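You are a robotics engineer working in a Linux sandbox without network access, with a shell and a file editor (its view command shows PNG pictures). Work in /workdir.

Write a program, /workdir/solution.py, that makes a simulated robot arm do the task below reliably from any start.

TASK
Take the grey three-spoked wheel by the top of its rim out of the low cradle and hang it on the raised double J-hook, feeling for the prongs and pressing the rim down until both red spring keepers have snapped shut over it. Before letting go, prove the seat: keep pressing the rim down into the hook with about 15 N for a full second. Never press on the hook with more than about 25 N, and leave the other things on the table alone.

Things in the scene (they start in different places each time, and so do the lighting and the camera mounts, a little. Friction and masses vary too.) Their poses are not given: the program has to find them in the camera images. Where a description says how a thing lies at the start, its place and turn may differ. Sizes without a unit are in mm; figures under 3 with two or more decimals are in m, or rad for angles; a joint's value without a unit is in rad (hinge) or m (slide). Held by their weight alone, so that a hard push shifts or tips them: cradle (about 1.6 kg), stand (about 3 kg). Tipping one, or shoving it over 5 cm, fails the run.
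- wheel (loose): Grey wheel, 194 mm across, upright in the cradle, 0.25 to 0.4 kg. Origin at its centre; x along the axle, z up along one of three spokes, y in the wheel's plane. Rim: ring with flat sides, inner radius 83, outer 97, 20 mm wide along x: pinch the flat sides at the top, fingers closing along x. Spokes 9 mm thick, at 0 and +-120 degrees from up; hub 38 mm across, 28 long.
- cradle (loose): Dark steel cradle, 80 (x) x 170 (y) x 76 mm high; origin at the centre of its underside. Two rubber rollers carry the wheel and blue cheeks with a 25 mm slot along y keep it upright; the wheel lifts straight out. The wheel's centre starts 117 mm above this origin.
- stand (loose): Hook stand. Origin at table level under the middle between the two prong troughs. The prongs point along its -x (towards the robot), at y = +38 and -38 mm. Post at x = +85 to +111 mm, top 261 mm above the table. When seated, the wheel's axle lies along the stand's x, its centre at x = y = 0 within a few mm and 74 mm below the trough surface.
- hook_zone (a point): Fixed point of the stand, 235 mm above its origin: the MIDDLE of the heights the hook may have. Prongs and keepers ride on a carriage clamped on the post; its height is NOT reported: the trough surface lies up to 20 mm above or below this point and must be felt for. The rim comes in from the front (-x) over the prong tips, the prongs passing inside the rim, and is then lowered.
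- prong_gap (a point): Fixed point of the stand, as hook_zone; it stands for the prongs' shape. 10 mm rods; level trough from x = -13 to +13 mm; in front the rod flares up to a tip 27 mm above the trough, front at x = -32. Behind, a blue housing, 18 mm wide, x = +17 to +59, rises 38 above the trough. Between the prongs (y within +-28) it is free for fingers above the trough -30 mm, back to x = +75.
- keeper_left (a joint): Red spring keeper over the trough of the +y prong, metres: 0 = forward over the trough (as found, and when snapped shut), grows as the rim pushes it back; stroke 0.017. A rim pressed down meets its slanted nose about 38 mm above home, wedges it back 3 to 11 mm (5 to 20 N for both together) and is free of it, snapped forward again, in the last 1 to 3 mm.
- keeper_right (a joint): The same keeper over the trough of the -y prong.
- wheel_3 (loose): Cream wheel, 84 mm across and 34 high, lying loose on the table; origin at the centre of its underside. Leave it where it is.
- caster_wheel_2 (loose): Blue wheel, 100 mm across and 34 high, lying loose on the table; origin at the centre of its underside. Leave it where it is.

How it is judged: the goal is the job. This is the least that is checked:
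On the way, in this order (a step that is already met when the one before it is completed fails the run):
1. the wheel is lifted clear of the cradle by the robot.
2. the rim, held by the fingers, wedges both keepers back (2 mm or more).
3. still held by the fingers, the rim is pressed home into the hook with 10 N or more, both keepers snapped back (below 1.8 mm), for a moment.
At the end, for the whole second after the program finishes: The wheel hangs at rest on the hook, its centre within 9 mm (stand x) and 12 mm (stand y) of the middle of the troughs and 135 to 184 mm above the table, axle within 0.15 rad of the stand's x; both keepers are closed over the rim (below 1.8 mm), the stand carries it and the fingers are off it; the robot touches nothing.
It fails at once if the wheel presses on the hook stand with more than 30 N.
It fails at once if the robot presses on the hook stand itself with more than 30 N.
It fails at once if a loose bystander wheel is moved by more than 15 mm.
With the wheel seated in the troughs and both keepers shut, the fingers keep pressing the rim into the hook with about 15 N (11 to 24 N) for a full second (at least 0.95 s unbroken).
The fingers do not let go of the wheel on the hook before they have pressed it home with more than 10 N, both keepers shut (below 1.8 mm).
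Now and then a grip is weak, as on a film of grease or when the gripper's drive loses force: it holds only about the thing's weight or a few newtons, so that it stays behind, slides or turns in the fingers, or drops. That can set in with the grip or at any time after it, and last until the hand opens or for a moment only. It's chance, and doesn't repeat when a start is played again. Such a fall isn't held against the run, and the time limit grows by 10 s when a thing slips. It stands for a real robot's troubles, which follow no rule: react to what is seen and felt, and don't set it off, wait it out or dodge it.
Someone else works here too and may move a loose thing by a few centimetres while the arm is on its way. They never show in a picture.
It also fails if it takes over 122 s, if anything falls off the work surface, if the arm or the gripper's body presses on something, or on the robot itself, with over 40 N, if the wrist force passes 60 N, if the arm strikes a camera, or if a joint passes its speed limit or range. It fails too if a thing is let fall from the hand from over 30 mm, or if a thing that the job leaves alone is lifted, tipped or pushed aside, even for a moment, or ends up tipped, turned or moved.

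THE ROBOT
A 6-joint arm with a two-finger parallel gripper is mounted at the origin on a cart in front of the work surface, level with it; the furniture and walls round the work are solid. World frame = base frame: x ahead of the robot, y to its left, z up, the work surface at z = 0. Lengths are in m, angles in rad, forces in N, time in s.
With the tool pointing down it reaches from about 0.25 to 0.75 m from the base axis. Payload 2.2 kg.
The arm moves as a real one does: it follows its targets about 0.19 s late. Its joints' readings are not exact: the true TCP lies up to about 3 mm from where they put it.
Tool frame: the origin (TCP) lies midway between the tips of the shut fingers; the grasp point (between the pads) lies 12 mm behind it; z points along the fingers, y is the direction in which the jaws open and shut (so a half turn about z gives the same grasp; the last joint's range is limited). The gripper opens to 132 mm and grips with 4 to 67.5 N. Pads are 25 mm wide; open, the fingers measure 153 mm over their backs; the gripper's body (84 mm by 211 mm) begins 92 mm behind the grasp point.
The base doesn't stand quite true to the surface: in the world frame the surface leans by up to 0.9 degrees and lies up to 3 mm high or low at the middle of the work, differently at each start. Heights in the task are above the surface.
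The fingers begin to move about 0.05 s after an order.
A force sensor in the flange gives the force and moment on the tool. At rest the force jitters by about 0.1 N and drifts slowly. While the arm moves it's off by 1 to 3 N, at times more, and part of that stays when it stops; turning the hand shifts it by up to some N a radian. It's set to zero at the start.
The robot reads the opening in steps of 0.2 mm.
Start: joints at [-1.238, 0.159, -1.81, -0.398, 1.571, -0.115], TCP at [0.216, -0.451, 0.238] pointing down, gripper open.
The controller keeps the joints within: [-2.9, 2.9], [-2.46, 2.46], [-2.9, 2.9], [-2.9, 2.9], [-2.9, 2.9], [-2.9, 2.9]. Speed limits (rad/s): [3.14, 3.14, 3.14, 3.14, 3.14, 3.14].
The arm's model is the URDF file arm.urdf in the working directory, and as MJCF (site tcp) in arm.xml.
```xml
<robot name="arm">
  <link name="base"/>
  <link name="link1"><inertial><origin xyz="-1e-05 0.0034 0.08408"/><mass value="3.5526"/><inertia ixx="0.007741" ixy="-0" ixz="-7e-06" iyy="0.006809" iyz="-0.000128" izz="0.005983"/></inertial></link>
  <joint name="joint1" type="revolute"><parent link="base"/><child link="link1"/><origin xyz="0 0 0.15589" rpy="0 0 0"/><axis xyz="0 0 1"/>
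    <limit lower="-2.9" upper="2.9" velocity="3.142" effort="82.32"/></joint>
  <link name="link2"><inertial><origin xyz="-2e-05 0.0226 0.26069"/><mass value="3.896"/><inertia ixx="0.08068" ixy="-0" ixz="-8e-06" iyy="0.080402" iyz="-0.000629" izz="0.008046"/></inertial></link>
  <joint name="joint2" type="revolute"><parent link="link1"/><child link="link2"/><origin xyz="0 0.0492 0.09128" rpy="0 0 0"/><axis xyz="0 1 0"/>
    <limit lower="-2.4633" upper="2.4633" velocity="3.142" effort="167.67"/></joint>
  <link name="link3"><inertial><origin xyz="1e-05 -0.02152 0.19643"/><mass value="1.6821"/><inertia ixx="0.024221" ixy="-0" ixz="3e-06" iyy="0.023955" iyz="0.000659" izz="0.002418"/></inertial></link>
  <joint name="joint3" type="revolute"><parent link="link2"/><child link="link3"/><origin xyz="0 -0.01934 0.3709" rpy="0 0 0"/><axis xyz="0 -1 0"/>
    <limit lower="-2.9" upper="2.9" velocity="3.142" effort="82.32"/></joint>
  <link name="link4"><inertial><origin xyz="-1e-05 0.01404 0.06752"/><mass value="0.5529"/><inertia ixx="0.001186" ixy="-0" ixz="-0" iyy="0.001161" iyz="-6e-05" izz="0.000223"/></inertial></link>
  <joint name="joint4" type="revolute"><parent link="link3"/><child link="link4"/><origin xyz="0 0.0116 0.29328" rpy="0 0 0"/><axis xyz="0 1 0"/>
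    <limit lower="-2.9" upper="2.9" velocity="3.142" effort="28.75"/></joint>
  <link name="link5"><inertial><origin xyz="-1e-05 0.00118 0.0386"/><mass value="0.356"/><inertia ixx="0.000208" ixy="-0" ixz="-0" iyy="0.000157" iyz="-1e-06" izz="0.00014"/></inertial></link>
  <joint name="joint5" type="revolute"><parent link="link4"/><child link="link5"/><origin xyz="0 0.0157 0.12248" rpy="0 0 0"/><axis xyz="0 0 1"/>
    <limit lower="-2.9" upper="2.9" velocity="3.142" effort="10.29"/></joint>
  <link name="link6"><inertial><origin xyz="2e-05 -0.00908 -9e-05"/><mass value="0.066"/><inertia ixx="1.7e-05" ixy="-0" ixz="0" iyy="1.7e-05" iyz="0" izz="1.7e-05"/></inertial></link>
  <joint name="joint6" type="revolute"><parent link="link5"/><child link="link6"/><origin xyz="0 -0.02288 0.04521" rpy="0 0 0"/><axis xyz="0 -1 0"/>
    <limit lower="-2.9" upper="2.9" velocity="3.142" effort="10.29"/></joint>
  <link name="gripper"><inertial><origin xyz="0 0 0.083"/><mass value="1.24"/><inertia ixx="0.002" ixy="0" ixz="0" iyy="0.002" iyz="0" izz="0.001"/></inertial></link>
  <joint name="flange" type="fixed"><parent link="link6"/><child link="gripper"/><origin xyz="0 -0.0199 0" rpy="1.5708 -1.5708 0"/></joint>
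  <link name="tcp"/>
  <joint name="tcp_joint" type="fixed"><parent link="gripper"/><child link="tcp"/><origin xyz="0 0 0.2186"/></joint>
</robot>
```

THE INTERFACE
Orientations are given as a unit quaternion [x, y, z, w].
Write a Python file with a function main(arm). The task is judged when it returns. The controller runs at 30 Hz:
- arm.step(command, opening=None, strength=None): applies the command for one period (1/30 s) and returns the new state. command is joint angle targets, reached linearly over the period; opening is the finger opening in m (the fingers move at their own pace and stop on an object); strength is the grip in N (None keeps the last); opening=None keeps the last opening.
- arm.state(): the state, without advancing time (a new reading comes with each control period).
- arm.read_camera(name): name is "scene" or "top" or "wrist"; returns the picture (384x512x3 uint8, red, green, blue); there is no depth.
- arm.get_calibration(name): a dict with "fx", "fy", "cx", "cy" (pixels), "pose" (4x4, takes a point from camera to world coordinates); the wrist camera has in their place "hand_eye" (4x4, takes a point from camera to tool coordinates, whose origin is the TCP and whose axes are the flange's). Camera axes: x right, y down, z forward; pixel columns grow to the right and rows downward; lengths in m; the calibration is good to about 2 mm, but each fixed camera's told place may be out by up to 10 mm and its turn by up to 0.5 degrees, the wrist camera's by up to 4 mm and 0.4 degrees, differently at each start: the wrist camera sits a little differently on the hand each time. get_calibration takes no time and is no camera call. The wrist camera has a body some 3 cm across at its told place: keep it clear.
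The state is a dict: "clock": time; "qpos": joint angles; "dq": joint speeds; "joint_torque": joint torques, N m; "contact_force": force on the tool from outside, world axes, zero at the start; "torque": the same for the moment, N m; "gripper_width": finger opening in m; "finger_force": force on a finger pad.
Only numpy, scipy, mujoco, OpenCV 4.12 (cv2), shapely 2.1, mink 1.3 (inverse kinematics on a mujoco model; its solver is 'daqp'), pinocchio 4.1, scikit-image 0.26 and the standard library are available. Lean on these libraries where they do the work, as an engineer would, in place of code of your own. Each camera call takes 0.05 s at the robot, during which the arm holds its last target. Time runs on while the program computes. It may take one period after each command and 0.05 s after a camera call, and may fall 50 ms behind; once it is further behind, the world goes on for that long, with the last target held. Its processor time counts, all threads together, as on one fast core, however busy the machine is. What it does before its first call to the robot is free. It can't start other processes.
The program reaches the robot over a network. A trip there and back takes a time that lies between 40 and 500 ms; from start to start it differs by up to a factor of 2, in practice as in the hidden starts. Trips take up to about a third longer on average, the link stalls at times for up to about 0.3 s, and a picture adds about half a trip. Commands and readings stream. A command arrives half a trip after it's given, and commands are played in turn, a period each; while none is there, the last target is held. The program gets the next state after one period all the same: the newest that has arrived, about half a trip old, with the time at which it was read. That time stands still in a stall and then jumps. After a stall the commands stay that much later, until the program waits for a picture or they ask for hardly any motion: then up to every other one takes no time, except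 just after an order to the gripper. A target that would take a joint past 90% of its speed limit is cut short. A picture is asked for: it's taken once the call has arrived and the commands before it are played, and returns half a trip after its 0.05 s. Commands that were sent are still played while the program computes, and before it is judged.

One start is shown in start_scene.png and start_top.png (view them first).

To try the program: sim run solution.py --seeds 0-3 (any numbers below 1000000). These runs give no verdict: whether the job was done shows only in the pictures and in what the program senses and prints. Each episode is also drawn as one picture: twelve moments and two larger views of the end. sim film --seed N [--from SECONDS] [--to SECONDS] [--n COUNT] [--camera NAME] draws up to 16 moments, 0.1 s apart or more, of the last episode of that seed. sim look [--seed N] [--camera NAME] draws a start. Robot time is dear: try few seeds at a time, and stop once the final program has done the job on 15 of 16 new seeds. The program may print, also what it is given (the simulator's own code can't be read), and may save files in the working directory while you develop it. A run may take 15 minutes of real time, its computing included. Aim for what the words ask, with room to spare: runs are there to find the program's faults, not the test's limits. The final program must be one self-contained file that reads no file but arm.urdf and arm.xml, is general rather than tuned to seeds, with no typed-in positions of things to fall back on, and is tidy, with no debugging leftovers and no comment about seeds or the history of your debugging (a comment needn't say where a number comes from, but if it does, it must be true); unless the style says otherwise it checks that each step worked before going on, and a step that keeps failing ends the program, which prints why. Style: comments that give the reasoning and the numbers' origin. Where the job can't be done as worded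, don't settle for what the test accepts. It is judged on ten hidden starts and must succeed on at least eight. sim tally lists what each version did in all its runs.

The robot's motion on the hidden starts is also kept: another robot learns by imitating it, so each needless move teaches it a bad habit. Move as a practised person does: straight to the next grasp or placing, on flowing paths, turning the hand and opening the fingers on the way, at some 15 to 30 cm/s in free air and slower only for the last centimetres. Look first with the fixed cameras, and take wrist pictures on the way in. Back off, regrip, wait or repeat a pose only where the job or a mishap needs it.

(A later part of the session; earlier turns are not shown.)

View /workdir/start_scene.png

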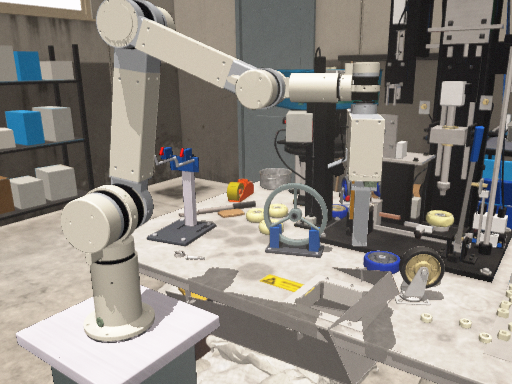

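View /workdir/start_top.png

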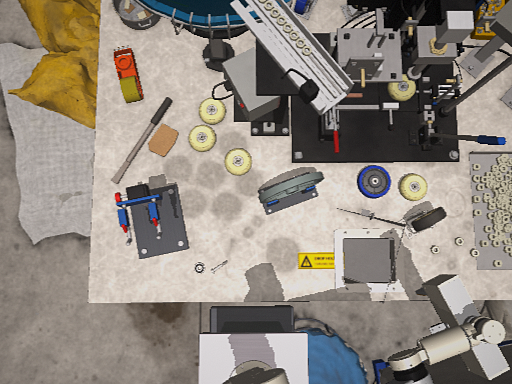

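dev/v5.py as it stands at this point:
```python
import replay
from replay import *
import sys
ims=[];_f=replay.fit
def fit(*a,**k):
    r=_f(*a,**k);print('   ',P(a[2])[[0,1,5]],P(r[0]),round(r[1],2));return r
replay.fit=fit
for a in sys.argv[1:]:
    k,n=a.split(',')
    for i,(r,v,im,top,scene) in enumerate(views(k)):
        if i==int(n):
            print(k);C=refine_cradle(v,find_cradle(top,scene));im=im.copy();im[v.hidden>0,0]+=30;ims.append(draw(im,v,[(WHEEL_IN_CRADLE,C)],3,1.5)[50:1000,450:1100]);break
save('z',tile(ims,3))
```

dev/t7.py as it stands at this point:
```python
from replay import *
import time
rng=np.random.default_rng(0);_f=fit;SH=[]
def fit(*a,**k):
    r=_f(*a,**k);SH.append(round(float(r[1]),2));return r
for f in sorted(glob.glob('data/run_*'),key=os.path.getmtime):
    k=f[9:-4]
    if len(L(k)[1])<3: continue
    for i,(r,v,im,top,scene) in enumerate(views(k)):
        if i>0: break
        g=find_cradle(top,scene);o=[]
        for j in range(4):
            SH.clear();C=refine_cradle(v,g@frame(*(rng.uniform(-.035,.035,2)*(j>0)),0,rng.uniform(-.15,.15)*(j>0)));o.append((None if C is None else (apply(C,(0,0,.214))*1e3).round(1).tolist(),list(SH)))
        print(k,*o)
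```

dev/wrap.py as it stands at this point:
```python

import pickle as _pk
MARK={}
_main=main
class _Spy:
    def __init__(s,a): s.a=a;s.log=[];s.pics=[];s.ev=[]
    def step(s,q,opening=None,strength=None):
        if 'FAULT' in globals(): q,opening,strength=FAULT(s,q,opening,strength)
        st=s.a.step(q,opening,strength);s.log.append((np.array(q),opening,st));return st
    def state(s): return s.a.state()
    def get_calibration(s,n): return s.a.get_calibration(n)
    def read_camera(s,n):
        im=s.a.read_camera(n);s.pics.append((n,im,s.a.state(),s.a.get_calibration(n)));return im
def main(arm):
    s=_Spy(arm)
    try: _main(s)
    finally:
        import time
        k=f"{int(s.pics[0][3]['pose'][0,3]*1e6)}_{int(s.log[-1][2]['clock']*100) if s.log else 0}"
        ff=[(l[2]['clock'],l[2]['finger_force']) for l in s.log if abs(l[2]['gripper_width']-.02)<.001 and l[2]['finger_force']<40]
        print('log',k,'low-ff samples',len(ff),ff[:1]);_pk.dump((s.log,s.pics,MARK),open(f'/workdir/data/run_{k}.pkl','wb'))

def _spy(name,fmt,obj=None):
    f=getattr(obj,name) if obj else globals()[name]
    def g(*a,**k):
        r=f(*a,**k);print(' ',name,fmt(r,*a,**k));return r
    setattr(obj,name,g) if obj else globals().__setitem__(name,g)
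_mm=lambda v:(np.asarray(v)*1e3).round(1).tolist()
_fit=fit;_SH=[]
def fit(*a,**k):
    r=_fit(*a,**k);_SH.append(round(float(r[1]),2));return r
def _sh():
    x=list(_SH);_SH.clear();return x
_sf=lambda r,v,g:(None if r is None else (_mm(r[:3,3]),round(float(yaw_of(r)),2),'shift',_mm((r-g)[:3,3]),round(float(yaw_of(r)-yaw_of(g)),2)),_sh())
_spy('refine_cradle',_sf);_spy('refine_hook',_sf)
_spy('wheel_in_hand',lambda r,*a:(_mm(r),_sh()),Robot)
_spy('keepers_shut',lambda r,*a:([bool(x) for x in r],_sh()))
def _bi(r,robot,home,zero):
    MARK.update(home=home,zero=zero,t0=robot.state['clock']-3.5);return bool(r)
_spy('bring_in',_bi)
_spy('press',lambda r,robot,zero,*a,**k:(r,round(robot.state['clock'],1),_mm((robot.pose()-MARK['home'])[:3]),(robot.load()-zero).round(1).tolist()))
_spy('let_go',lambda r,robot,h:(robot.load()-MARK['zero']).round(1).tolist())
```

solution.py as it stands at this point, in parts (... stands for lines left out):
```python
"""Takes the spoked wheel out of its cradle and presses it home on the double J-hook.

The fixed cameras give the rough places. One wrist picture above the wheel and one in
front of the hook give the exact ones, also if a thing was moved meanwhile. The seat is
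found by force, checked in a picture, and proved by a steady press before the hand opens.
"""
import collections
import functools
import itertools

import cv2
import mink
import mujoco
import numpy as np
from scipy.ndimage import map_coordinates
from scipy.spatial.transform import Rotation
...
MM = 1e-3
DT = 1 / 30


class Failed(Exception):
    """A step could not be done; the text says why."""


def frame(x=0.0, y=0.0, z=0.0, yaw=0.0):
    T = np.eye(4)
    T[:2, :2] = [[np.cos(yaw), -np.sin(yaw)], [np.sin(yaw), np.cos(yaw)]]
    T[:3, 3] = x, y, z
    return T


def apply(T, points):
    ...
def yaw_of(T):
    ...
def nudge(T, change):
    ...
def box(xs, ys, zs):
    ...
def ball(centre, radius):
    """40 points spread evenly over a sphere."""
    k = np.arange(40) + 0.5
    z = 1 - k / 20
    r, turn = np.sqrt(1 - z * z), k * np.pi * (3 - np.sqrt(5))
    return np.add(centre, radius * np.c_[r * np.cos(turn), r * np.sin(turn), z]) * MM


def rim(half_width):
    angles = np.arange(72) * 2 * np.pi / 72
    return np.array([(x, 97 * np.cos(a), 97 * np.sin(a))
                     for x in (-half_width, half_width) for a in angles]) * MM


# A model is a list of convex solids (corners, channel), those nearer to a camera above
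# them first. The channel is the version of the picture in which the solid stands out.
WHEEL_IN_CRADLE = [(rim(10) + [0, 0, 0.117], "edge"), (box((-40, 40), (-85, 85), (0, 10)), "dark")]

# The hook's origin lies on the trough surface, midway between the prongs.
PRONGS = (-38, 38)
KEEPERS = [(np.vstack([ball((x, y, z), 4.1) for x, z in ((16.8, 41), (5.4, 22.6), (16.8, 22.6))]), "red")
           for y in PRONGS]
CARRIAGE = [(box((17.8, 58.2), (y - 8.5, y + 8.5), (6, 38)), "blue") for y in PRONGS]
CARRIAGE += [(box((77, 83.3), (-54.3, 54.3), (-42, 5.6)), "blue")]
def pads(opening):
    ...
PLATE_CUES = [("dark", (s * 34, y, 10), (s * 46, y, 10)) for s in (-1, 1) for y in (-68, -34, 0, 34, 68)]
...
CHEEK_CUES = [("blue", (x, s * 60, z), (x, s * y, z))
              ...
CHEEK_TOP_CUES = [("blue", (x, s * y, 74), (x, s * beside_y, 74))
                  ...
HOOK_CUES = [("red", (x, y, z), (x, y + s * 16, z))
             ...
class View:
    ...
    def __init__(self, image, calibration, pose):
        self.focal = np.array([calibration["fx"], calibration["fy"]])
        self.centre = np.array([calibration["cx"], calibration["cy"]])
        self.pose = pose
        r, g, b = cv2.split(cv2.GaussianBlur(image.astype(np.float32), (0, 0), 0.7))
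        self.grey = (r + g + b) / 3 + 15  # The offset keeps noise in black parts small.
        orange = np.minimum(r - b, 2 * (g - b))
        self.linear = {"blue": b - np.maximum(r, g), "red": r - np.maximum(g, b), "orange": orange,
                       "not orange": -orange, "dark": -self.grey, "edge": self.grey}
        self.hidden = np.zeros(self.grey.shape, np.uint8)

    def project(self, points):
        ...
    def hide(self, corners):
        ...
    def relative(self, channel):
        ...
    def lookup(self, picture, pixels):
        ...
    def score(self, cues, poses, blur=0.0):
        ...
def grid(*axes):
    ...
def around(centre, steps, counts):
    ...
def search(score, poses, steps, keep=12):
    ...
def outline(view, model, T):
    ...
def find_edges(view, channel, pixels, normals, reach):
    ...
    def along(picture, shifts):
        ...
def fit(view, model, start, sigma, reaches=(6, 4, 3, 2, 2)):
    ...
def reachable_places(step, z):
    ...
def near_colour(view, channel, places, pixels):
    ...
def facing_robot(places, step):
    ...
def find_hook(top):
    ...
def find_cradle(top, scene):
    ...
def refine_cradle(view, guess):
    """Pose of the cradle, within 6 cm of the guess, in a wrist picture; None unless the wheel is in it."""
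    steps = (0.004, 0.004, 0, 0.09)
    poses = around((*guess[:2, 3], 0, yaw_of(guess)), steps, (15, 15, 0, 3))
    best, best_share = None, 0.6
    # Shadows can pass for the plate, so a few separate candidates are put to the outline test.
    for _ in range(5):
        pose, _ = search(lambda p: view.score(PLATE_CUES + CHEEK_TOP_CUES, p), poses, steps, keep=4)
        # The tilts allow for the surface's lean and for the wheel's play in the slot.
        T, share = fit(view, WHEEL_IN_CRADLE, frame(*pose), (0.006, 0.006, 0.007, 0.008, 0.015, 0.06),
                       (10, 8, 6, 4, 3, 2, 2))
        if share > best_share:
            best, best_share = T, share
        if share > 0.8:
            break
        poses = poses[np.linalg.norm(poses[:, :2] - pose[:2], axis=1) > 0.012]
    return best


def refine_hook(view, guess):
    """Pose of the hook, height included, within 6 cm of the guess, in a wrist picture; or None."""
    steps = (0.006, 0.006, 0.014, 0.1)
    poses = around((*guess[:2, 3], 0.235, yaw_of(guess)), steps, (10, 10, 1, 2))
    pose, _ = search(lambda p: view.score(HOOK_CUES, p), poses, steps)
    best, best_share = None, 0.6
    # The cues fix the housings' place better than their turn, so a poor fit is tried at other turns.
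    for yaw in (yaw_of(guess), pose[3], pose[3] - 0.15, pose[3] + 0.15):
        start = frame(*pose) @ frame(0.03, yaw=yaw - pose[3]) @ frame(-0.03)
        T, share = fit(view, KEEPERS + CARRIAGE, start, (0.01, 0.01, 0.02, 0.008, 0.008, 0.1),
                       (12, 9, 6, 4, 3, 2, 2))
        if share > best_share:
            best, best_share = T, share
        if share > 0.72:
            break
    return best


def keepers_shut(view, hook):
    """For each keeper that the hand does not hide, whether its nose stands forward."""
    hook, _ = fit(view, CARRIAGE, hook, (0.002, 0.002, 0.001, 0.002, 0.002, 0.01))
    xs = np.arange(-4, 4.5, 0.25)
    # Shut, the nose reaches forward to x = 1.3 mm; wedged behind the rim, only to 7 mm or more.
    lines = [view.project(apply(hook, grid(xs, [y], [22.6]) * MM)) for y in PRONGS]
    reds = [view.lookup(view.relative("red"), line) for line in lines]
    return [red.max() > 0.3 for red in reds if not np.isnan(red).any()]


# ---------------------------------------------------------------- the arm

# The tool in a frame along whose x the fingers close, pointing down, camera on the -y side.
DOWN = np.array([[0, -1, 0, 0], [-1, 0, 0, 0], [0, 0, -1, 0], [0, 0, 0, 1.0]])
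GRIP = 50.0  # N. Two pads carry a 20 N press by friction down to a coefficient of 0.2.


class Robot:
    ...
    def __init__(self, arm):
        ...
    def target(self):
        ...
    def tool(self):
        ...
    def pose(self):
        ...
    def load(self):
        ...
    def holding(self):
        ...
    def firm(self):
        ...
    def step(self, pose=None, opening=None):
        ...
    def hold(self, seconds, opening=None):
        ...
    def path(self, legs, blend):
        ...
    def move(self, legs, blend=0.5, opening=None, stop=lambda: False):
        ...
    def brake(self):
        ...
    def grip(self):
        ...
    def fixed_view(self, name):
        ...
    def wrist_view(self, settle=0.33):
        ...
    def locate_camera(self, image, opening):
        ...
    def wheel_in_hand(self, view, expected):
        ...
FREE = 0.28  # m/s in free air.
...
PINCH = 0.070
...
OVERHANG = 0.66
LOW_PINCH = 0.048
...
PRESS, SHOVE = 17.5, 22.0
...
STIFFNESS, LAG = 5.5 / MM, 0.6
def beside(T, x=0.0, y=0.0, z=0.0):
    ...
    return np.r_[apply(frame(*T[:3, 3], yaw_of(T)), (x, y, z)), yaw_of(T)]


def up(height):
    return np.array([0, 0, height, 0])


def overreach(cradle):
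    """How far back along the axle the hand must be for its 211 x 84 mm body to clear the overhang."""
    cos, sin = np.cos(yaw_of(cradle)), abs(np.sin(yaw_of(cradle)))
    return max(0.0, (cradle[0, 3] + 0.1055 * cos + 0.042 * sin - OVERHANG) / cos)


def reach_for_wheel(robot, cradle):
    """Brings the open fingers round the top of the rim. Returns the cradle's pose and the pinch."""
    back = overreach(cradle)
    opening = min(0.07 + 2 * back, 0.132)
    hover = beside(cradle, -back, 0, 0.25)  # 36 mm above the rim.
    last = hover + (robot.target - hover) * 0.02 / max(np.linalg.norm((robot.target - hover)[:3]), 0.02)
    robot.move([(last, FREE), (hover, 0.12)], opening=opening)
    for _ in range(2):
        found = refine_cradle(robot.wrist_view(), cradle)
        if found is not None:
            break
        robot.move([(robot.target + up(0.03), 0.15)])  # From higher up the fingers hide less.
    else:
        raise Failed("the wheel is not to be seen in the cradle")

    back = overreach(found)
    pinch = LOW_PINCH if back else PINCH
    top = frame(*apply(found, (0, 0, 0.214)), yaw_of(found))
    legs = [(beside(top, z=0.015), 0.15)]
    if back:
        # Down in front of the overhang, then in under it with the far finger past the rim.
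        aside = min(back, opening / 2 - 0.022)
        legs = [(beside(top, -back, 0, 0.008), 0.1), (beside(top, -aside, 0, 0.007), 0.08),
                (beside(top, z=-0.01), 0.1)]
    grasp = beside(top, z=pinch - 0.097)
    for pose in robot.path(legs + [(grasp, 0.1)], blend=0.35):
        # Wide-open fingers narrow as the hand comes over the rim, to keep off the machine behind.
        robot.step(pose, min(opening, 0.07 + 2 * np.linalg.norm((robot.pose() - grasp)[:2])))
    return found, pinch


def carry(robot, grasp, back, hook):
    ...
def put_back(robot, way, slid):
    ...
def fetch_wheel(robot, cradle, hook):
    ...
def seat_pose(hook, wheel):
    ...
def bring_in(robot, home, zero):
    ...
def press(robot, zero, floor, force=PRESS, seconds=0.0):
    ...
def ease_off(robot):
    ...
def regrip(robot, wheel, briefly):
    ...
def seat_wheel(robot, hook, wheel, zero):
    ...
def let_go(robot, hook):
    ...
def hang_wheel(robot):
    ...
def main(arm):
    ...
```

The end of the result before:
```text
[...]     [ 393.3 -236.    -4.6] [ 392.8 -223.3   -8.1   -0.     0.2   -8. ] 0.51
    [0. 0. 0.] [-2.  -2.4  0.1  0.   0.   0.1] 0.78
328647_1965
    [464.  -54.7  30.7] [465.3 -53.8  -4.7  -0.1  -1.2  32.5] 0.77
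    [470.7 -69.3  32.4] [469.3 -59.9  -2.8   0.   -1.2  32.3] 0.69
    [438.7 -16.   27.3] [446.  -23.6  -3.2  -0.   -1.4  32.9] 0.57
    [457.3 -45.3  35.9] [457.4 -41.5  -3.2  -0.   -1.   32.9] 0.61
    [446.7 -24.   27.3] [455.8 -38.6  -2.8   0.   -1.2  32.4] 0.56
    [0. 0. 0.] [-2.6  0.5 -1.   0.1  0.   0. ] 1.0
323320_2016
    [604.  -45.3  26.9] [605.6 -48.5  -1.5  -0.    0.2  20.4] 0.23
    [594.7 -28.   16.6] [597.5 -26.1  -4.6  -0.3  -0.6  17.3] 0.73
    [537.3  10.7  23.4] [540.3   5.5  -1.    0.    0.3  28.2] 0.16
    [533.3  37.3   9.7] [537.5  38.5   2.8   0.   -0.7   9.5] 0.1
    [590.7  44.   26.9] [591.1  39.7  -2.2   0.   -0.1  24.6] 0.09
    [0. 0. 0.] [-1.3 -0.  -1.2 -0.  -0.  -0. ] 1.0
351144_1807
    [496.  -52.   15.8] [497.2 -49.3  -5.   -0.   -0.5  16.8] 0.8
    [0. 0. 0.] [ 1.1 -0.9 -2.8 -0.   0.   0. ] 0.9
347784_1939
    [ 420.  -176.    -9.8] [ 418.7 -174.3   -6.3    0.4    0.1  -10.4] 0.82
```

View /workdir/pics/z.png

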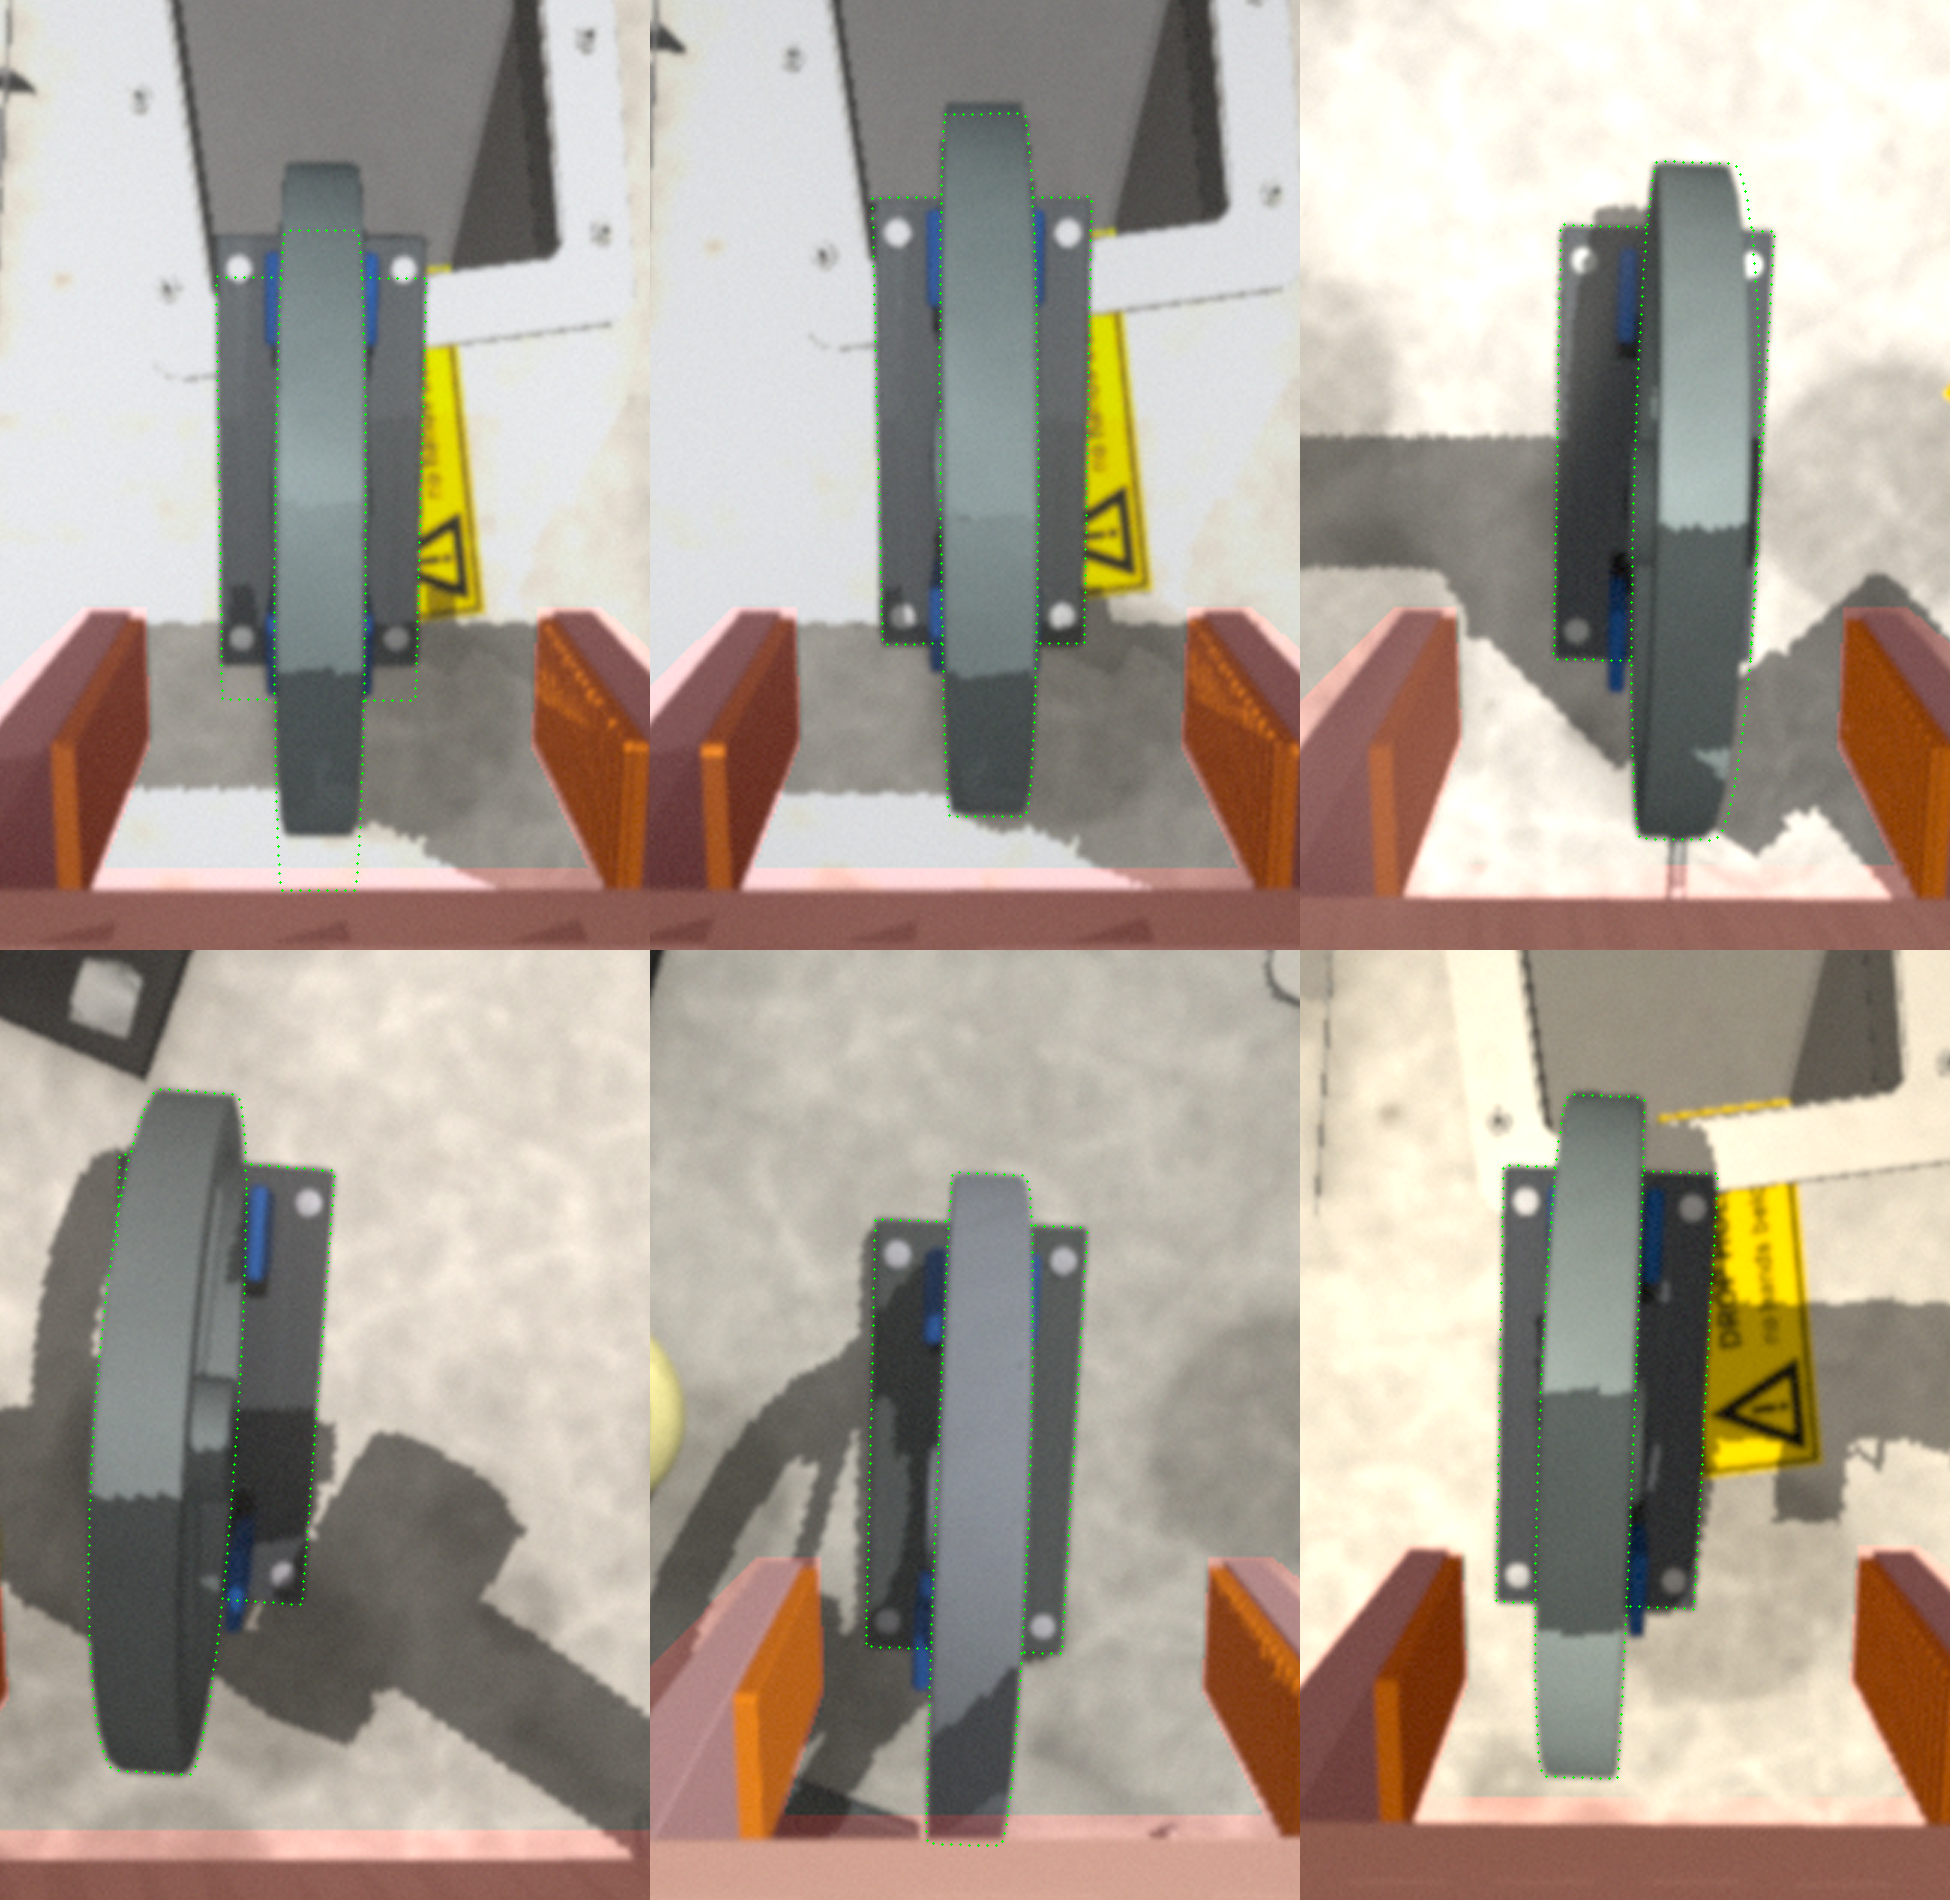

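```bash
cd /workdir; python3 - <<'E'
s=open('solution.py').read()
def rep(a,b):
    global s
    assert s.count(a)==1,a
    s=s.replace(a,b)
rep('''One wrist picture above the wheel and one in
front of the hook give the exact ones, also if a thing was moved meanwhile. The seat is
found by force, checked in a picture, and proved by a steady press before the hand opens.''','''Wrist pictures above the wheel and in front of
the hook give the exact ones, also if a thing was moved meanwhile. The seat is found by
force, checked in a picture, and proved by a steady press before the hand opens.''')
rep('''def frame(x''','''class Slipped(Exception):
    """The grip gave way, and the wheel has to be taken from the cradle anew."""


def frame(x''')
rep('''def rim(half_width):
    angles = np.arange(72) * 2 * np.pi / 72
    return np.array([(x, 97 * np.cos(a), 97 * np.sin(a))
                     for x in (-half_width, half_width) for a in angles]) * MM
''','''def circle(radius, count):
    angles = np.arange(count) * 2 * np.pi / count
    return radius * np.c_[np.cos(angles), np.sin(angles)]


def rim(half_width):
    return np.array([(x, y, z) for x in (-half_width, half_width) for y, z in circle(97, 72)]) * MM
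''')
rep('''WHEEL_IN_CRADLE = [(rim(10) + [0, 0, 0.117], "edge"), (box((-40, 40), (-85, 85), (0, 10)), "dark")]
''','''WHEEL_IN_CRADLE = [(rim(10) + [0, 0, 0.117], "edge")]
WHEEL_IN_CRADLE += [(np.c_[circle(5, 16) + (x, y), np.full(16, 12)] * MM, "bright")
                    for x in (-31, 31) for y in (-73, 73)]
WHEEL_IN_CRADLE += [(box((-40, 40), (-85, 85), (0, 10)), "dark")]
''')
rep('''"dark": -self.grey, "edge": self.grey}''','''"dark": -self.grey, "bright": self.grey, "edge": self.grey}''')
rep('''    best, best_share = None, 0.6
    # Shadows can pass for the plate, so a few separate candidates are put to the outline test.
    for _ in range(5):
        pose, _ = search(lambda p: view.score(PLATE_CUES + CHEEK_TOP_CUES, p), poses, steps, keep=4)
''','''    score = functools.partial(view.score, PLATE_CUES + CHEEK_TOP_CUES)
    best, best_merit = None, 0.0
    # Shadows can pass for the plate, so a few separate candidates are put to the outline test.
    for _ in range(5):
        pose, _ = search(score, poses, steps, keep=4)
''')
rep('''        if share > best_share:
            best, best_share = T, share
        if share > 0.8:
            break
        poses = poses[''','''        # The long sides match wherever the wheel is along them; the bolts and cheeks do not.
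        merit = share + score(np.array([[*T[:3, 3], yaw_of(T)]]))[0]
        if share > 0.55 and merit > best_merit:
            best, best_merit = T, merit
        if share > 0.8:
            break
        poses = poses[''')
a=s.index('def keepers_shut');b=s.index('# ---------------------------------------------------------------- the arm')
s=s[:a]+'''def confirm_hook(view, expected, model, slack):
    """The hook's pose if the model shows within about `slack` of where it is expected, else None."""
    T, share = fit(view, model, expected, (slack, slack, 0.002, 0.002, 0.002, 0.01), (10, 6, 4, 2, 2))
    return T if share > 0.55 and np.linalg.norm((T - expected)[:2, 3]) < 2 * slack else None


def keepers_shut(view, hook):
    """Whether the noses of the keepers that the hand does not hide (one at least) stand forward."""
    # Shut, a nose reaches forward to x = 1.3 mm; wedged behind the rim, only to 7 mm or more.
    lines = [view.project(apply(hook, grid(np.arange(-4, 4.5, 0.25), [y], [22.6]) * MM)) for y in PRONGS]
    reds = [view.lookup(view.relative("red"), line) for line in lines]
    shut = [red.max() > 0.3 for red in reds if not np.isnan(red).any()]
    return bool(shut) and all(shut)


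'''+s[b:]
a=s.index('def reach_for_wheel')
s=s[:a]+'''class Job:
    """The steps of the job, and what is known so far about the things."""

    def __init__(self, robot):
        self.robot = robot
        top, scene = robot.fixed_view("top"), robot.fixed_view("scene")
        self.hook, self.cradle = find_hook(top), find_cradle(top, scene)
        self.grasp = None  # The hand's frame when it shut on the wheel.
        self.gripped = self.wheel = None  # The wheel's centre from the TCP: as planned, and as last seen.
        self.way = []  # The poses from the grasp to the front of the hook.
        self.zero = None  # The sensor's reading with the wheel hanging free in the hand.

    def run(self):
        for _ in range(4):
            try:
                self.pick()
                self.hang(self.carry())
                return self.let_go()
            except Slipped:
                print("The grip gave way; taking the wheel anew.")
                self.release_in_cradle()
        raise Failed("the fingers keep losing the wheel")

    # ------------------------------------------------------------ from the cradle

    def pick(self):
        """Looks at the wheel from just above it, then pinches the top of its rim."""
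        robot, back = self.robot, overreach(self.cradle)
        opening = min(0.07 + 2 * back, 0.132)
        robot.move(arrive(robot.target, beside(self.cradle, -back, 0, 0.25)), opening=opening)
        found = refine_cradle(robot.wrist_view(), self.cradle)
        if found is None:
            robot.move([(robot.target + up(0.04), 0.15)])  # From higher up the fingers hide less.
            found = refine_cradle(robot.wrist_view(), self.cradle)
        if found is None:
            raise Failed("the wheel is not to be seen in the cradle")

        self.cradle, back = found, overreach(found)
        self.gripped = np.array([0, 0, -LOW_PINCH if back else -PINCH])
        top = frame(*apply(found, (0, 0, 0.214)), yaw_of(found))
        legs = [(beside(top, z=0.015), 0.15)]
        if back:
            # Down in front of the overhang, then in under it with the far finger past the rim.
            legs = [(beside(top, -back, 0, 0.008), 0.1),
                    (beside(top, -min(back, opening / 2 - 0.022), 0, 0.007), 0.08), (beside(top, z=-0.01), 0.1)]
        grasp = beside(top, z=-0.097 - self.gripped[2])
        for pose in robot.path(legs + [(grasp, 0.1)], blend=0.35):
            # Wide-open fingers narrow as the hand comes over the rim, to keep off the machine behind.
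            robot.step(pose, min(opening, 0.07 + 2 * np.linalg.norm((robot.pose() - grasp)[:2])))
        self.grasp, self.way = frame(*grasp), []
        if not robot.grip():
            raise Slipped

    def route(self):
        """What is left of the way out of the cradle and round to the front of the hook."""
        grasp, back, here = self.grasp, overreach(self.cradle), self.robot.target
        if back:
            # The rim clears the cheeks after 45 mm. The slow end keeps the turn backwards tight.
            legs = [(beside(grasp, z=0.045), 0.1), (beside(grasp, z=0.053), 0.04),
                    (beside(grasp, -0.008, 0, 0.054), 0.06), (beside(grasp, -back - 0.02, 0, 0.054), 0.18)]
        else:
            # High enough that a wheel sliding in the fingers is out of either them or the slot.
            legs = [(beside(grasp, z=0.04), 0.13), (beside(grasp, z=0.1), 0.22)]
        legs = [(here, FREE)] + [leg for leg in legs if leg[0][2] > here[2]]
        x, y, _ = apply(np.linalg.inv(self.hook), legs[-1][0][:3])
        if x > -0.09:  # Out in front of the prongs while the wheel's edge is still 30 mm to their side.
            corner = beside(self.hook, -0.095, np.clip(y, -0.175, 0.175))
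            legs.append((np.r_[corner[:2], 0.295, corner[3]], FREE))
        return legs + arrive(legs[-1][0], self.viewpoint())

    def viewpoint(self):
        """Where the wrist camera sees both housings at any hook height.

        The wheel is 53 mm in front of the prong tips there, enough for a hook that has been moved.
        """
        pose = beside(self.hook, -0.095, 0.01)
        return np.r_[pose[:2], 0.315, pose[3]]

    def carry(self):
        """Brings the wheel to the viewpoint, stopping to look if the grip falters. Returns the view."""
        robot = self.robot
        # Coming from under the overhang, whether to turn back is settled only at the viewpoint.
        sound = robot.holding if overreach(self.cradle) else robot.firm
        begin = len(robot.trail) - 1
        while True:
            arrived = robot.move(self.route(), stop=lambda: not sound())
            if not arrived:
                robot.brake()
            self.way = robot.trail[begin:]
            view = self.look()
            if arrived:
                return view

    def look(self):
        """A wrist picture with the wheel in hand. If the grip has given way, the wheel is put back."""
        robot = self.robot
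        view = robot.wrist_view() if robot.holding() else None
        if not robot.holding():
            if np.linalg.norm(robot.pose()[:2] - self.grasp[:2, 3]) > 0.12:
                raise Failed("the wheel has fallen on the way, and it can be taken only from the cradle")
            raise Slipped
        self.wheel = robot.wheel_in_hand(view, self.gripped)
        slid = self.wheel - self.gripped
        # A sound grip is up to 6 mm off the planned one; more than that is a slip.
        sound = robot.firm() and np.abs(slid).max() < 0.009
        # Under the overhang there is no room to put back a wheel that hangs lower.
        if sound or (overreach(self.cradle) and slid[2] < -0.006):
            return view
        self.put_back(slid)
        raise Slipped

    def put_back(self, slid):
        """Retraces the way to the cradle, allowing for how the wheel has slid, and feels for the rollers."""
        robot = self.robot
        poses = [beside(frame(*pose), *-slid) for pose in self.way[::-1]]
        near = poses[-1] + up(0.008)
        legs = [(pose, 0.2 if pose[2] > near[2] + 0.06 else 0.08) for pose in poses[::3] if pose[2] > near[2]]
        if not robot.move(legs + [(near, 0.06)], blend=0.3, stop=lambda: not robot.holding()):
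            return robot.brake()
        hanging = robot.load()[2]
        robot.move([(poses[-1], 0.008)], blend=0.1, stop=lambda: robot.load()[2] > hanging + 3)

    def release_in_cradle(self):
        """Opens, and comes up off the rim without rising into the overhang."""
        self.robot.hold(0.2, opening=0.07)
        clear = beside(self.cradle, -overreach(self.cradle), 0, 0.223)
        rise = clear[2] - self.robot.target[2]
        if rise > 0:
            self.robot.move([(self.robot.target + up(rise), 0.12), (clear, 0.12)], blend=0.3)

    # ------------------------------------------------------------ on to the hook

    def home(self):
        """The hand's frame when the wheel is home, its centre 74 mm below the troughs."""
        return frame(*beside(self.hook, -0.001, -self.wheel[1], -0.074 - self.wheel[2]))

    def hang(self, view):
        """Lines up and seats the wheel; stands back and looks again if the hook has been moved."""
        for _ in range(4):
            if self.line_up(view) and self.seat():
                return
            print("The hook is not where it was; looking again.")
            back = beside(frame(*self.robot.target), -0.02)
            self.robot.move([(back, 0.1)] + arrive(back, self.viewpoint()))
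            view = self.look()
        raise Failed("the hook keeps being missed")

    def line_up(self, view):
        """Measures the hook and comes down in front of its tips. Returns whether it is still there.

        Someone may move the stand while the hand draws near, and a wheel pushed into it would be
        felt too late over this link. So there is a last look, as late as it can be.
        """
        robot = self.robot
        found = refine_hook(view, self.hook)
        if found is None:
            robot.move([(robot.target + up(0.05), 0.15)])  # From higher up the camera takes in more.
            found = refine_hook(robot.wrist_view(), self.hook)
        if found is None:
            raise Failed("the wrist camera does not show the hook")
        self.hook = found
        robot.move([(beside(self.home(), -0.075, 0, 0.03), 0.15)], blend=0.4)
        found = confirm_hook(self.look(), self.hook, KEEPERS + CARRIAGE, 0.0025)
        if found is None:
            return False
        # Zeroed at rest, with the wheel in hand and the hand turned, the sensor reads the hook's push.
        self.hook, self.zero = found, robot.load()
        return True

    def thread(self):
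        """In over the prong tips and down past the keepers' noses, telling by feel how it went.

        "free": the last millimetres can be pressed; "stuck": the rim seems to stay on the noses;
        "missed": it met something else, or no keepers.
        """
        robot, home = self.robot, self.home()
        # The tips are 27 mm above home and the noses begin at 38; the last 7 mm are pressed by feel.
        legs = [(beside(home, -0.05, 0, 0.038), 0.1), (beside(home, -0.012, 0, 0.04), 0.1),
                (beside(home, z=0.04), 0.05), (beside(home, z=0.007), 0.022)]
        peak = wedge = 0.0
        for pose in robot.path(legs, blend=0.3):
            robot.step(pose)
            load, height = robot.load() - self.zero, robot.pose()[2] - home[2, 3]
            # The keepers' springs push the rim forward, which shows best in the moment: about 1 N m.
            peak, wedge = max(peak, load[2]), max(wedge, load[4])
            if (height > 0.035 and np.hypot(*load[:2]) > 15) or (height < 0.024 and wedge < 0.25):
                return "missed" if robot.holding() else "stuck"
            if load[2] > 15:
                return "free"  # Hard going: the rest is felt slowly.
        # Once the rim is past the noses, 22 mm above home, only their friction is left: about a third.
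        return "free" if load[2] < max(0.65 * peak, 4.0) else "stuck"

    def press(self, force=PRESS, seconds=0.0):
        """Feels down until the rim bears on both prongs with the force, and keeps it up for so long.

        Returns False if the hand sinks well below home instead. Each reading is set against the
        order that caused it, LAG earlier, so the delay does not wind the force up; and nothing
        new is ordered while the link stalls.
        """
        robot = self.robot
        floor = min(self.home()[2, 3] - 0.008, robot.pose()[2] - 0.004)
        sent = collections.deque([robot.target] * round(LAG / DT), maxlen=round(LAG / DT))
        began = clock = robot.state["clock"]
        since, pushing = None, not seconds
        while since is None or clock - since < seconds:
            if robot.pose()[2] < floor or not robot.holding():
                return False
            if clock > began + 25:
                raise Failed("the force on the hook does not settle")
            _, _, felt, moment, _, _ = robot.load() - self.zero
            # The joints' friction makes small corrections jerky, so a force that is near is left alone.
            pushing = felt < force - (0.7 if pushing else 2.5)
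            # On one prong alone the moment about the axle is 1.3 N m or more. The hand then gives way
            # sideways, 1 mm for each N m, until the rim lies on both.
            lopsided = abs(moment) > 1.1 and not seconds and clock < began + 12
            wanted = beside(frame(*sent[0]), 0, moment * MM, (felt - force) / STIFFNESS) - robot.target
            _, sideways, rise = wanted[:3] @ frame(yaw=robot.target[3])[:3, :3]
            rise = np.clip(rise, -0.005 * DT * pushing, 0.015 * DT * (felt > min(force + 3, 23.5)))
            sideways = np.clip(sideways, -0.003 * DT, 0.003 * DT) * (lopsided and sideways * moment > 0)
            if pushing or lopsided or felt > force + 4.5:
                since = None
            elif since is None:
                since = clock
            robot.step(beside(frame(*robot.target), 0, sideways, rise))
            while robot.state["clock"] == clock:
                robot.step()
            sent.append(robot.target)
            clock = robot.state["clock"]
        return True

    def seat(self):
        """Presses the rim home and proves the seat. If the hook was missed, backs out and returns False."""
        robot, going, slips, shoves = self.robot, self.thread(), 0, 0
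        while going != "missed":
            if going == "free" and self.press():
                # If the rim is in the troughs, the hook shows where the hand says it must be.
                view = robot.wrist_view(settle=0)
                below_hand = frame(*beside(frame(*robot.pose()), 0, self.wheel[1], self.wheel[2] + 0.074))
                found = confirm_hook(view, below_hand, CARRIAGE, 0.004)
                if found is None:
                    break
                self.hook = found
                # The hand hides the far keeper, but with the rim on both prongs it is as free as the near one.
                if not keepers_shut(view, found):
                    shoves += 1
                    if shoves > 2:
                        raise Failed("a keeper does not snap shut")
                    print("A keeper is still open; pressing harder.")
                    self.press(SHOVE, 0.3)
                    continue
                if self.press(seconds=1.1):
                    return True
            if self.fingers_slid():
                slips += 1
                if slips > 4:
                    raise Failed("the fingers keep sliding on the rim")
                print("The fingers slide on the rim.")
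                # A slip may be over already: the hand opens only if it goes on or the pads run out.
                if slips > 1 or going == "stuck" or not robot.firm() or self.wheel[2] > -LOW_PINCH:
                    self.regrip(briefly=slips < 3 and robot.holding())
            elif going == "free":
                break  # The wheel went down with the hand, and met no trough.
            going = "free"
        self.back_out()
        return False

    def fingers_slid(self):
        if not self.robot.firm() and not self.robot.holding():
            return True
        before, self.wheel = self.wheel, self.robot.wheel_in_hand(self.robot.wrist_view(settle=0.1), self.wheel)
        return self.wheel[2] - before[2] > 0.003 or not self.robot.firm()

    def ease_off(self):
        """Takes the push off, so that the arm does not jump when the fingers open."""
        robot = self.robot
        robot.move([(robot.target + up(robot.pose()[2] + 0.001 - robot.target[2]), 0.03)], blend=0.15)

    def regrip(self, briefly):
        """Renews a grip that is too weak to press, while the hook carries the wheel."""
        robot = self.robot
        if not robot.holding():
            # Dropped, the wheel lies in the troughs or 35 mm higher on the noses: both are in reach.
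            robot.hold(0.3, opening=0.05)
            robot.move([(beside(self.hook, z=PINCH - 0.074 + 0.012), 0.1)], blend=0.3)
            self.wheel = np.array([0, 0, -PINCH])
        else:
            self.ease_off()
            robot.hold(0.15 if briefly else 0.4, opening=0.027 if briefly else 0.04)
            rise = (LOW_PINCH if briefly else PINCH) + self.wheel[2]
            if rise > 0.002:  # The rim has come near the pads' upper end.
                robot.move([(robot.target + up(rise), 0.1)], blend=0.2)
                self.wheel = self.wheel - (0, 0, rise)
        robot.grip()
        if not robot.holding():
            raise Failed("the rim is no longer between the fingers")
        self.wheel = robot.wheel_in_hand(robot.wrist_view(settle=0), self.wheel)

    def back_out(self):
        """Up and out over the tips; slowly at first, in case a keeper has caught the rim."""
        robot, home = self.robot, self.home()
        here = np.r_[robot.pose()[:3], robot.target[3]]
        rise = max(0.0, home[2, 3] + 0.042 - here[2])
        legs = [(here, 0.1), (here + up(min(rise, 0.008)), 0.006), (here + up(rise), 0.05),
                (beside(home, -0.075, 0, 0.042), 0.1)]
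        if not robot.move(legs, blend=0.2, stop=lambda: robot.load()[2] - self.zero[2] < -10):
            robot.move([(robot.pose(), 0.05)], blend=0.1)
            raise Failed("the rim is caught on the hook, but not seated")

    def let_go(self):
        """Opens, withdraws upwards and checks the result, now that both keepers are in sight."""
        robot = self.robot
        self.ease_off()
        robot.hold(0.2, opening=0.05)
        robot.move([(beside(self.hook, z=0.075), 0.18)])
        view = robot.wrist_view()
        hook = confirm_hook(view, self.hook, CARRIAGE, 0.004)
        _, share = fit(view, [(rim(10), "edge")], self.hook @ frame(z=-0.074),
                       (0.004, 0.003, 0.002, 1e-4, 0.02, 0.03))
        if hook is None or share < 0.4:
            raise Failed("the wheel is not to be seen on the hook")
        if not keepers_shut(view, hook):
            raise Failed("the wheel hangs, but a keeper is not shut")


def main(arm):
    try:
        Job(Robot(arm)).run()
        print("Done: the wheel hangs on the hook with both keepers shut.")
    except Failed as reason:
        print(f"Stopped: {reason}.")
'''
rep('''def overreach(cradle):''','''def arrive(start, goal):
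    """Legs straight to a place for a picture: the slower last 2 cm let the arm settle sooner."""
    away = start - goal
    return [(goal + away * 0.02 / max(np.linalg.norm(away[:3]), 0.02), FREE), (goal, 0.12)]


def overreach(cradle):''')
rep("if not self.robot.firm() and not self.robot.holding():","if not self.robot.holding():")
open('solution.py','w').write(s)
w=open('dev/wrap.py').read()
w=w[:w.index("_spy('keepers_shut'")]+'''
_spy('keepers_shut',lambda r,*a:(r,_sh()))
_spy('confirm_hook',lambda r,v,e,*a:(None if r is None else _mm((np.linalg.inv(e)@r)[:3,3]),_sh()))
def _bi(r,j):
    MARK.update(home=beside(j.home()),zero=j.zero,t0=j.robot.state['clock']-3);return r
_spy('thread',_bi,Job)
_spy('press',lambda r,j,*a,**k:(r,round(j.robot.state['clock'],1),_mm((j.robot.pose()-MARK['home'])[:3]),(j.robot.load()-j.zero).round(1).tolist()),Job)
'''
open('dev/wrap.py','w').write(w)
E
cd dev; OMP_NUM_THREADS=1 python3 v5.py 336038_2903,0 336038_2903,2 328647_1965,0 323320_2016,0 351144_1807,0 347784_1939,0 324497_2283,0 334666_2141,0; OMP_NUM_THREADS=1 python3 t7.py | sed 's/, \[\]//g'
```

```text
    [0. 0. 0.] [-0.9 -4.  -2.5  0.1 -0.   0. ] 0.91
336038_2903
    [ 394.7 -208.    -8.1] [ 395.6 -207.3   -9.8    0.5   -0.1   -8.4] 0.76
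    [ 393.3 -194.7   -8.1] [ 398.  -191.   -10.9   -0.    -0.1   -8.4] 0.71
    [ 402.7 -141.3   -8.1] [ 405.3 -140.8   -4.7    0.1   -0.1   -8.4] 0.42
    [ 394.7 -230.7   -4.6] [ 393.3 -222.7   -9.    -0.    -0.2   -8.5] 0.48
    [ 382.7 -208.     2.2] [ 381.5 -209.9    6.8    0.    -0.     1.8] 0.15
    [0. 0. 0.] [-0.9 -4.  -2.5  0.1 -0.   0. ] 0.91
336038_2903
    [ 393.3 -208.    -8.1] [ 395.1 -207.1  -10.6    0.3    0.1   -8.2] 0.76
    [ 397.3 -189.3  -14.9] [ 398.9 -188.2    0.7   -0.    -0.9  -16.6] 0.16
    [ 384.  -201.3    0.5] [ 382.6 -207.9    8.1   -0.     0.2    1.7] 0.16
    [ 393.3 -224.    -1.2] [ 392.8 -222.8   -8.6   -0.1    0.2   -8. ] 0.47
    [ 393.3 -236.    -4.6] [ 392.7 -223.6   -7.8   -0.     0.2   -8. ] 0.48
    [0. 0. 0.] [-2.  -2.4  0.1  0.   0.   0.1] 0.78
328647_1965
    [464.  -54.7  30.7] [465.3 -53.7  -4.9  -0.1  -1.2  32.5] 0.78
    [470.7 -69.3  32.4] [474.1 -67.4  -2.6   0.   -1.2  32.2] 0.62
    [438.7 -16.   27.3] [445.7 -23.1  -3.2  -0.   -1.4  32.9] 0.52
    [457.3 -45.3  35.9] [456.8 -40.6  -3.4  -0.   -1.   32.9] 0.59
    [446.7 -24.   27.3] [452.  -32.9  -3.8  -0.   -1.3  32.7] 0.56
    [0. 0. 0.] [-2.6  0.5 -1.   0.1  0.   0. ] 1.0
323320_2016
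    [604.  -45.3  26.9] [604.8 -48.4   0.9   0.    0.5  26.4] 0.17
    [594.7 -28.   16.6] [597.5 -26.1  -4.8  -0.3  -0.6  17.3] 0.74
    [537.3  10.7  23.4] [538.4   9.7   1.7   0.1   0.1  28.8] 0.14
    [533.3  37.3   9.7] [537.8  36.    1.2   0.   -0.7   9.7] 0.09
    [590.7  44.   26.9] [592.1  42.3  -3.4  -0.   -0.5  25.1] 0.09
    [0. 0. 0.] [-1.3 -0.  -1.2 -0.  -0.  -0. ] 1.0
351144_1807
    [496.  -52.   15.8] [497.2 -49.2  -4.9  -0.   -0.5  16.9] 0.82
    [0. 0. 0.] [ 1.1 -0.9 -2.8 -0.   0.   0. ] 0.9
347784_1939
    [ 420.  -176.    -9.8] [ 418.8 -174.1   -7.     0.3    0.1  -10.3] 0.81
    [0. 0. 0.] [-4.3  1.1  0.9 -0.1 -0.   0.1] 0.98
324497_2283
    [ 620.  -174.7  -22. ] [ 622.7 -172.6   -5.7   -0.3   -0.3  -21.6] 0.68
    [ 628.  -161.3  -30.6] [ 632.1 -163.4   -0.5   -0.    -0.   -30.8] 0.25
    [ 616.  -190.7  -27.2] [ 618.6 -192.2   -4.    -0.    -1.5  -27.3] 0.32
    [ 602.7 -170.7  -44.4] [ 602.1 -175.1   -1.3    0.    -0.7  -44.1] 0.23
    [ 626.7 -190.7   -6.5] [ 627.  -191.6    7.9    0.     0.1   -7.3] 0.16
    [0. 0. 0.] [ 1.8  0.7  1.1 -0.  -0.   0.2] 1.0
334666_2141
    [ 620.  -194.7  -10. ] [ 621.8 -190.6   -6.7    0.1   -0.    -9.1] 0.8
371386_797 ([542.9, -107.3, 211.7]) ([542.9, -107.3, 211.7]) ([542.9, -107.3, 211.7]) ([542.9, -107.3, 211.7])
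373677_1943 ([569.0, -45.9, 208.5]) ([569.0, -45.9, 208.5]) ([569.0, -45.9, 208.5]) ([569.0, -45.9, 208.5])
338059_1970 ([482.3, -2.9, 206.3]) ([482.3, -2.9, 206.3]) ([482.3, -2.9, 206.3]) ([482.3, -2.9, 206.3])
356187_1832 ([431.8, -141.4, 211.8]) ([431.8, -141.4, 211.8]) ([431.8, -141.4, 211.8]) ([431.8, -141.4, 211.8])
334666_2141 ([621.6, -191.1, 207.3]) ([621.6, -191.1, 207.3]) ([621.6, -191.2, 207.0]) ([621.6, -191.1, 207.2])
341412_2094 ([595.5, -143.8, 206.3]) ([595.5, -143.8, 206.3]) ([595.5, -143.8, 206.3]) ([595.5, -143.8, 206.3])
371386_2370 ([542.5, -108.4, 211.9]) ([542.5, -108.4, 211.8]) ([542.5, -108.4, 211.9]) ([542.5, -108.4, 211.9])
349348_1999 ([563.9, -141.6, 208.9]) ([563.9, -141.6, 208.9]) ([563.9, -141.6, 208.9]) ([563.9, -141.6, 208.9])
324497_2283 ([621.8, -171.3, 208.3]) ([621.8, -171.3, 208.3]) ([621.8, -171.3, 208.3]) ([621.8, -171.3, 208.3])
345652_3285 ([511.3, 37.2, 212.5]) ([511.3, 37.2, 212.5]) ([511.3, 37.2, 212.5]) ([511.3, 37.2, 212.5])
371386_2010 ([542.6, -108.2, 211.7]) ([542.6, -108.2, 211.7]) ([542.6, -108.2, 211.7]) ([542.6, -108.2, 211.7])
345652_3933 ([511.3, 37.2, 212.5]) ([511.3, 37.2, 212.5]) ([511.3, 37.2, 212.5]) ([511.3, 37.2, 212.5])
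322083_1768 ([493.4, -107.4, 210.2]) ([493.4, -107.4, 210.2]) ([493.4, -107.4, 210.2]) ([493.4, -107.3, 210.1])
323320_2016 ([595.2, -25.8, 209.2]) ([595.2, -25.8, 209.2]) ([595.2, -25.8, 209.2]) ([595.2, -25.8, 209.2])
336038_2903 ([394.9, -209.2, 204.2]) ([394.9, -209.2, 204.2]) ([394.9, -209.2, 204.2]) ([394.9, -209.2, 204.2])
370744_3847 ([565.9, -138.2, 207.9]) ([565.9, -138.2, 207.9]) ([565.9, -138.2, 207.9]) ([565.9, -138.2, 207.9])
347784_1939 ([418.9, -175.3, 207.0]) ([418.9, -175.3, 207.0]) ([418.9, -175.3, 207.0]) ([418.9, -175.3, 207.0])
311429_1897 ([413.7, -113.4, 209.2]) ([413.7, -113.4, 209.2]) ([413.7, -113.4, 209.2]) ([413.7, -113.4, 209.2])
332192_3140 ([429.7, -145.7, 212.4]) ([429.7, -145.7, 212.4]) ([429.7, -145.7, 212.4]) ([429.7, -145.7, 212.3])
328647_1965 ([461.2, -55.7, 209.1]) ([461.2, -55.7, 209.1]) ([461.2, -55.7, 209.0]) ([461.2, -55.7, 209.0])
351144_1807 ([495.5, -49.6, 209.1]) ([495.5, -49.6, 209.1]) ([495.5, -49.7, 209.0]) ([495.5, -49.7, 209.0])
376730_2079 ([507.1, -101.6, 211.3]) ([507.1, -101.6, 211.3]) ([507.1, -101.6, 211.3]) ([507.1, -101.6, 211.3])
```

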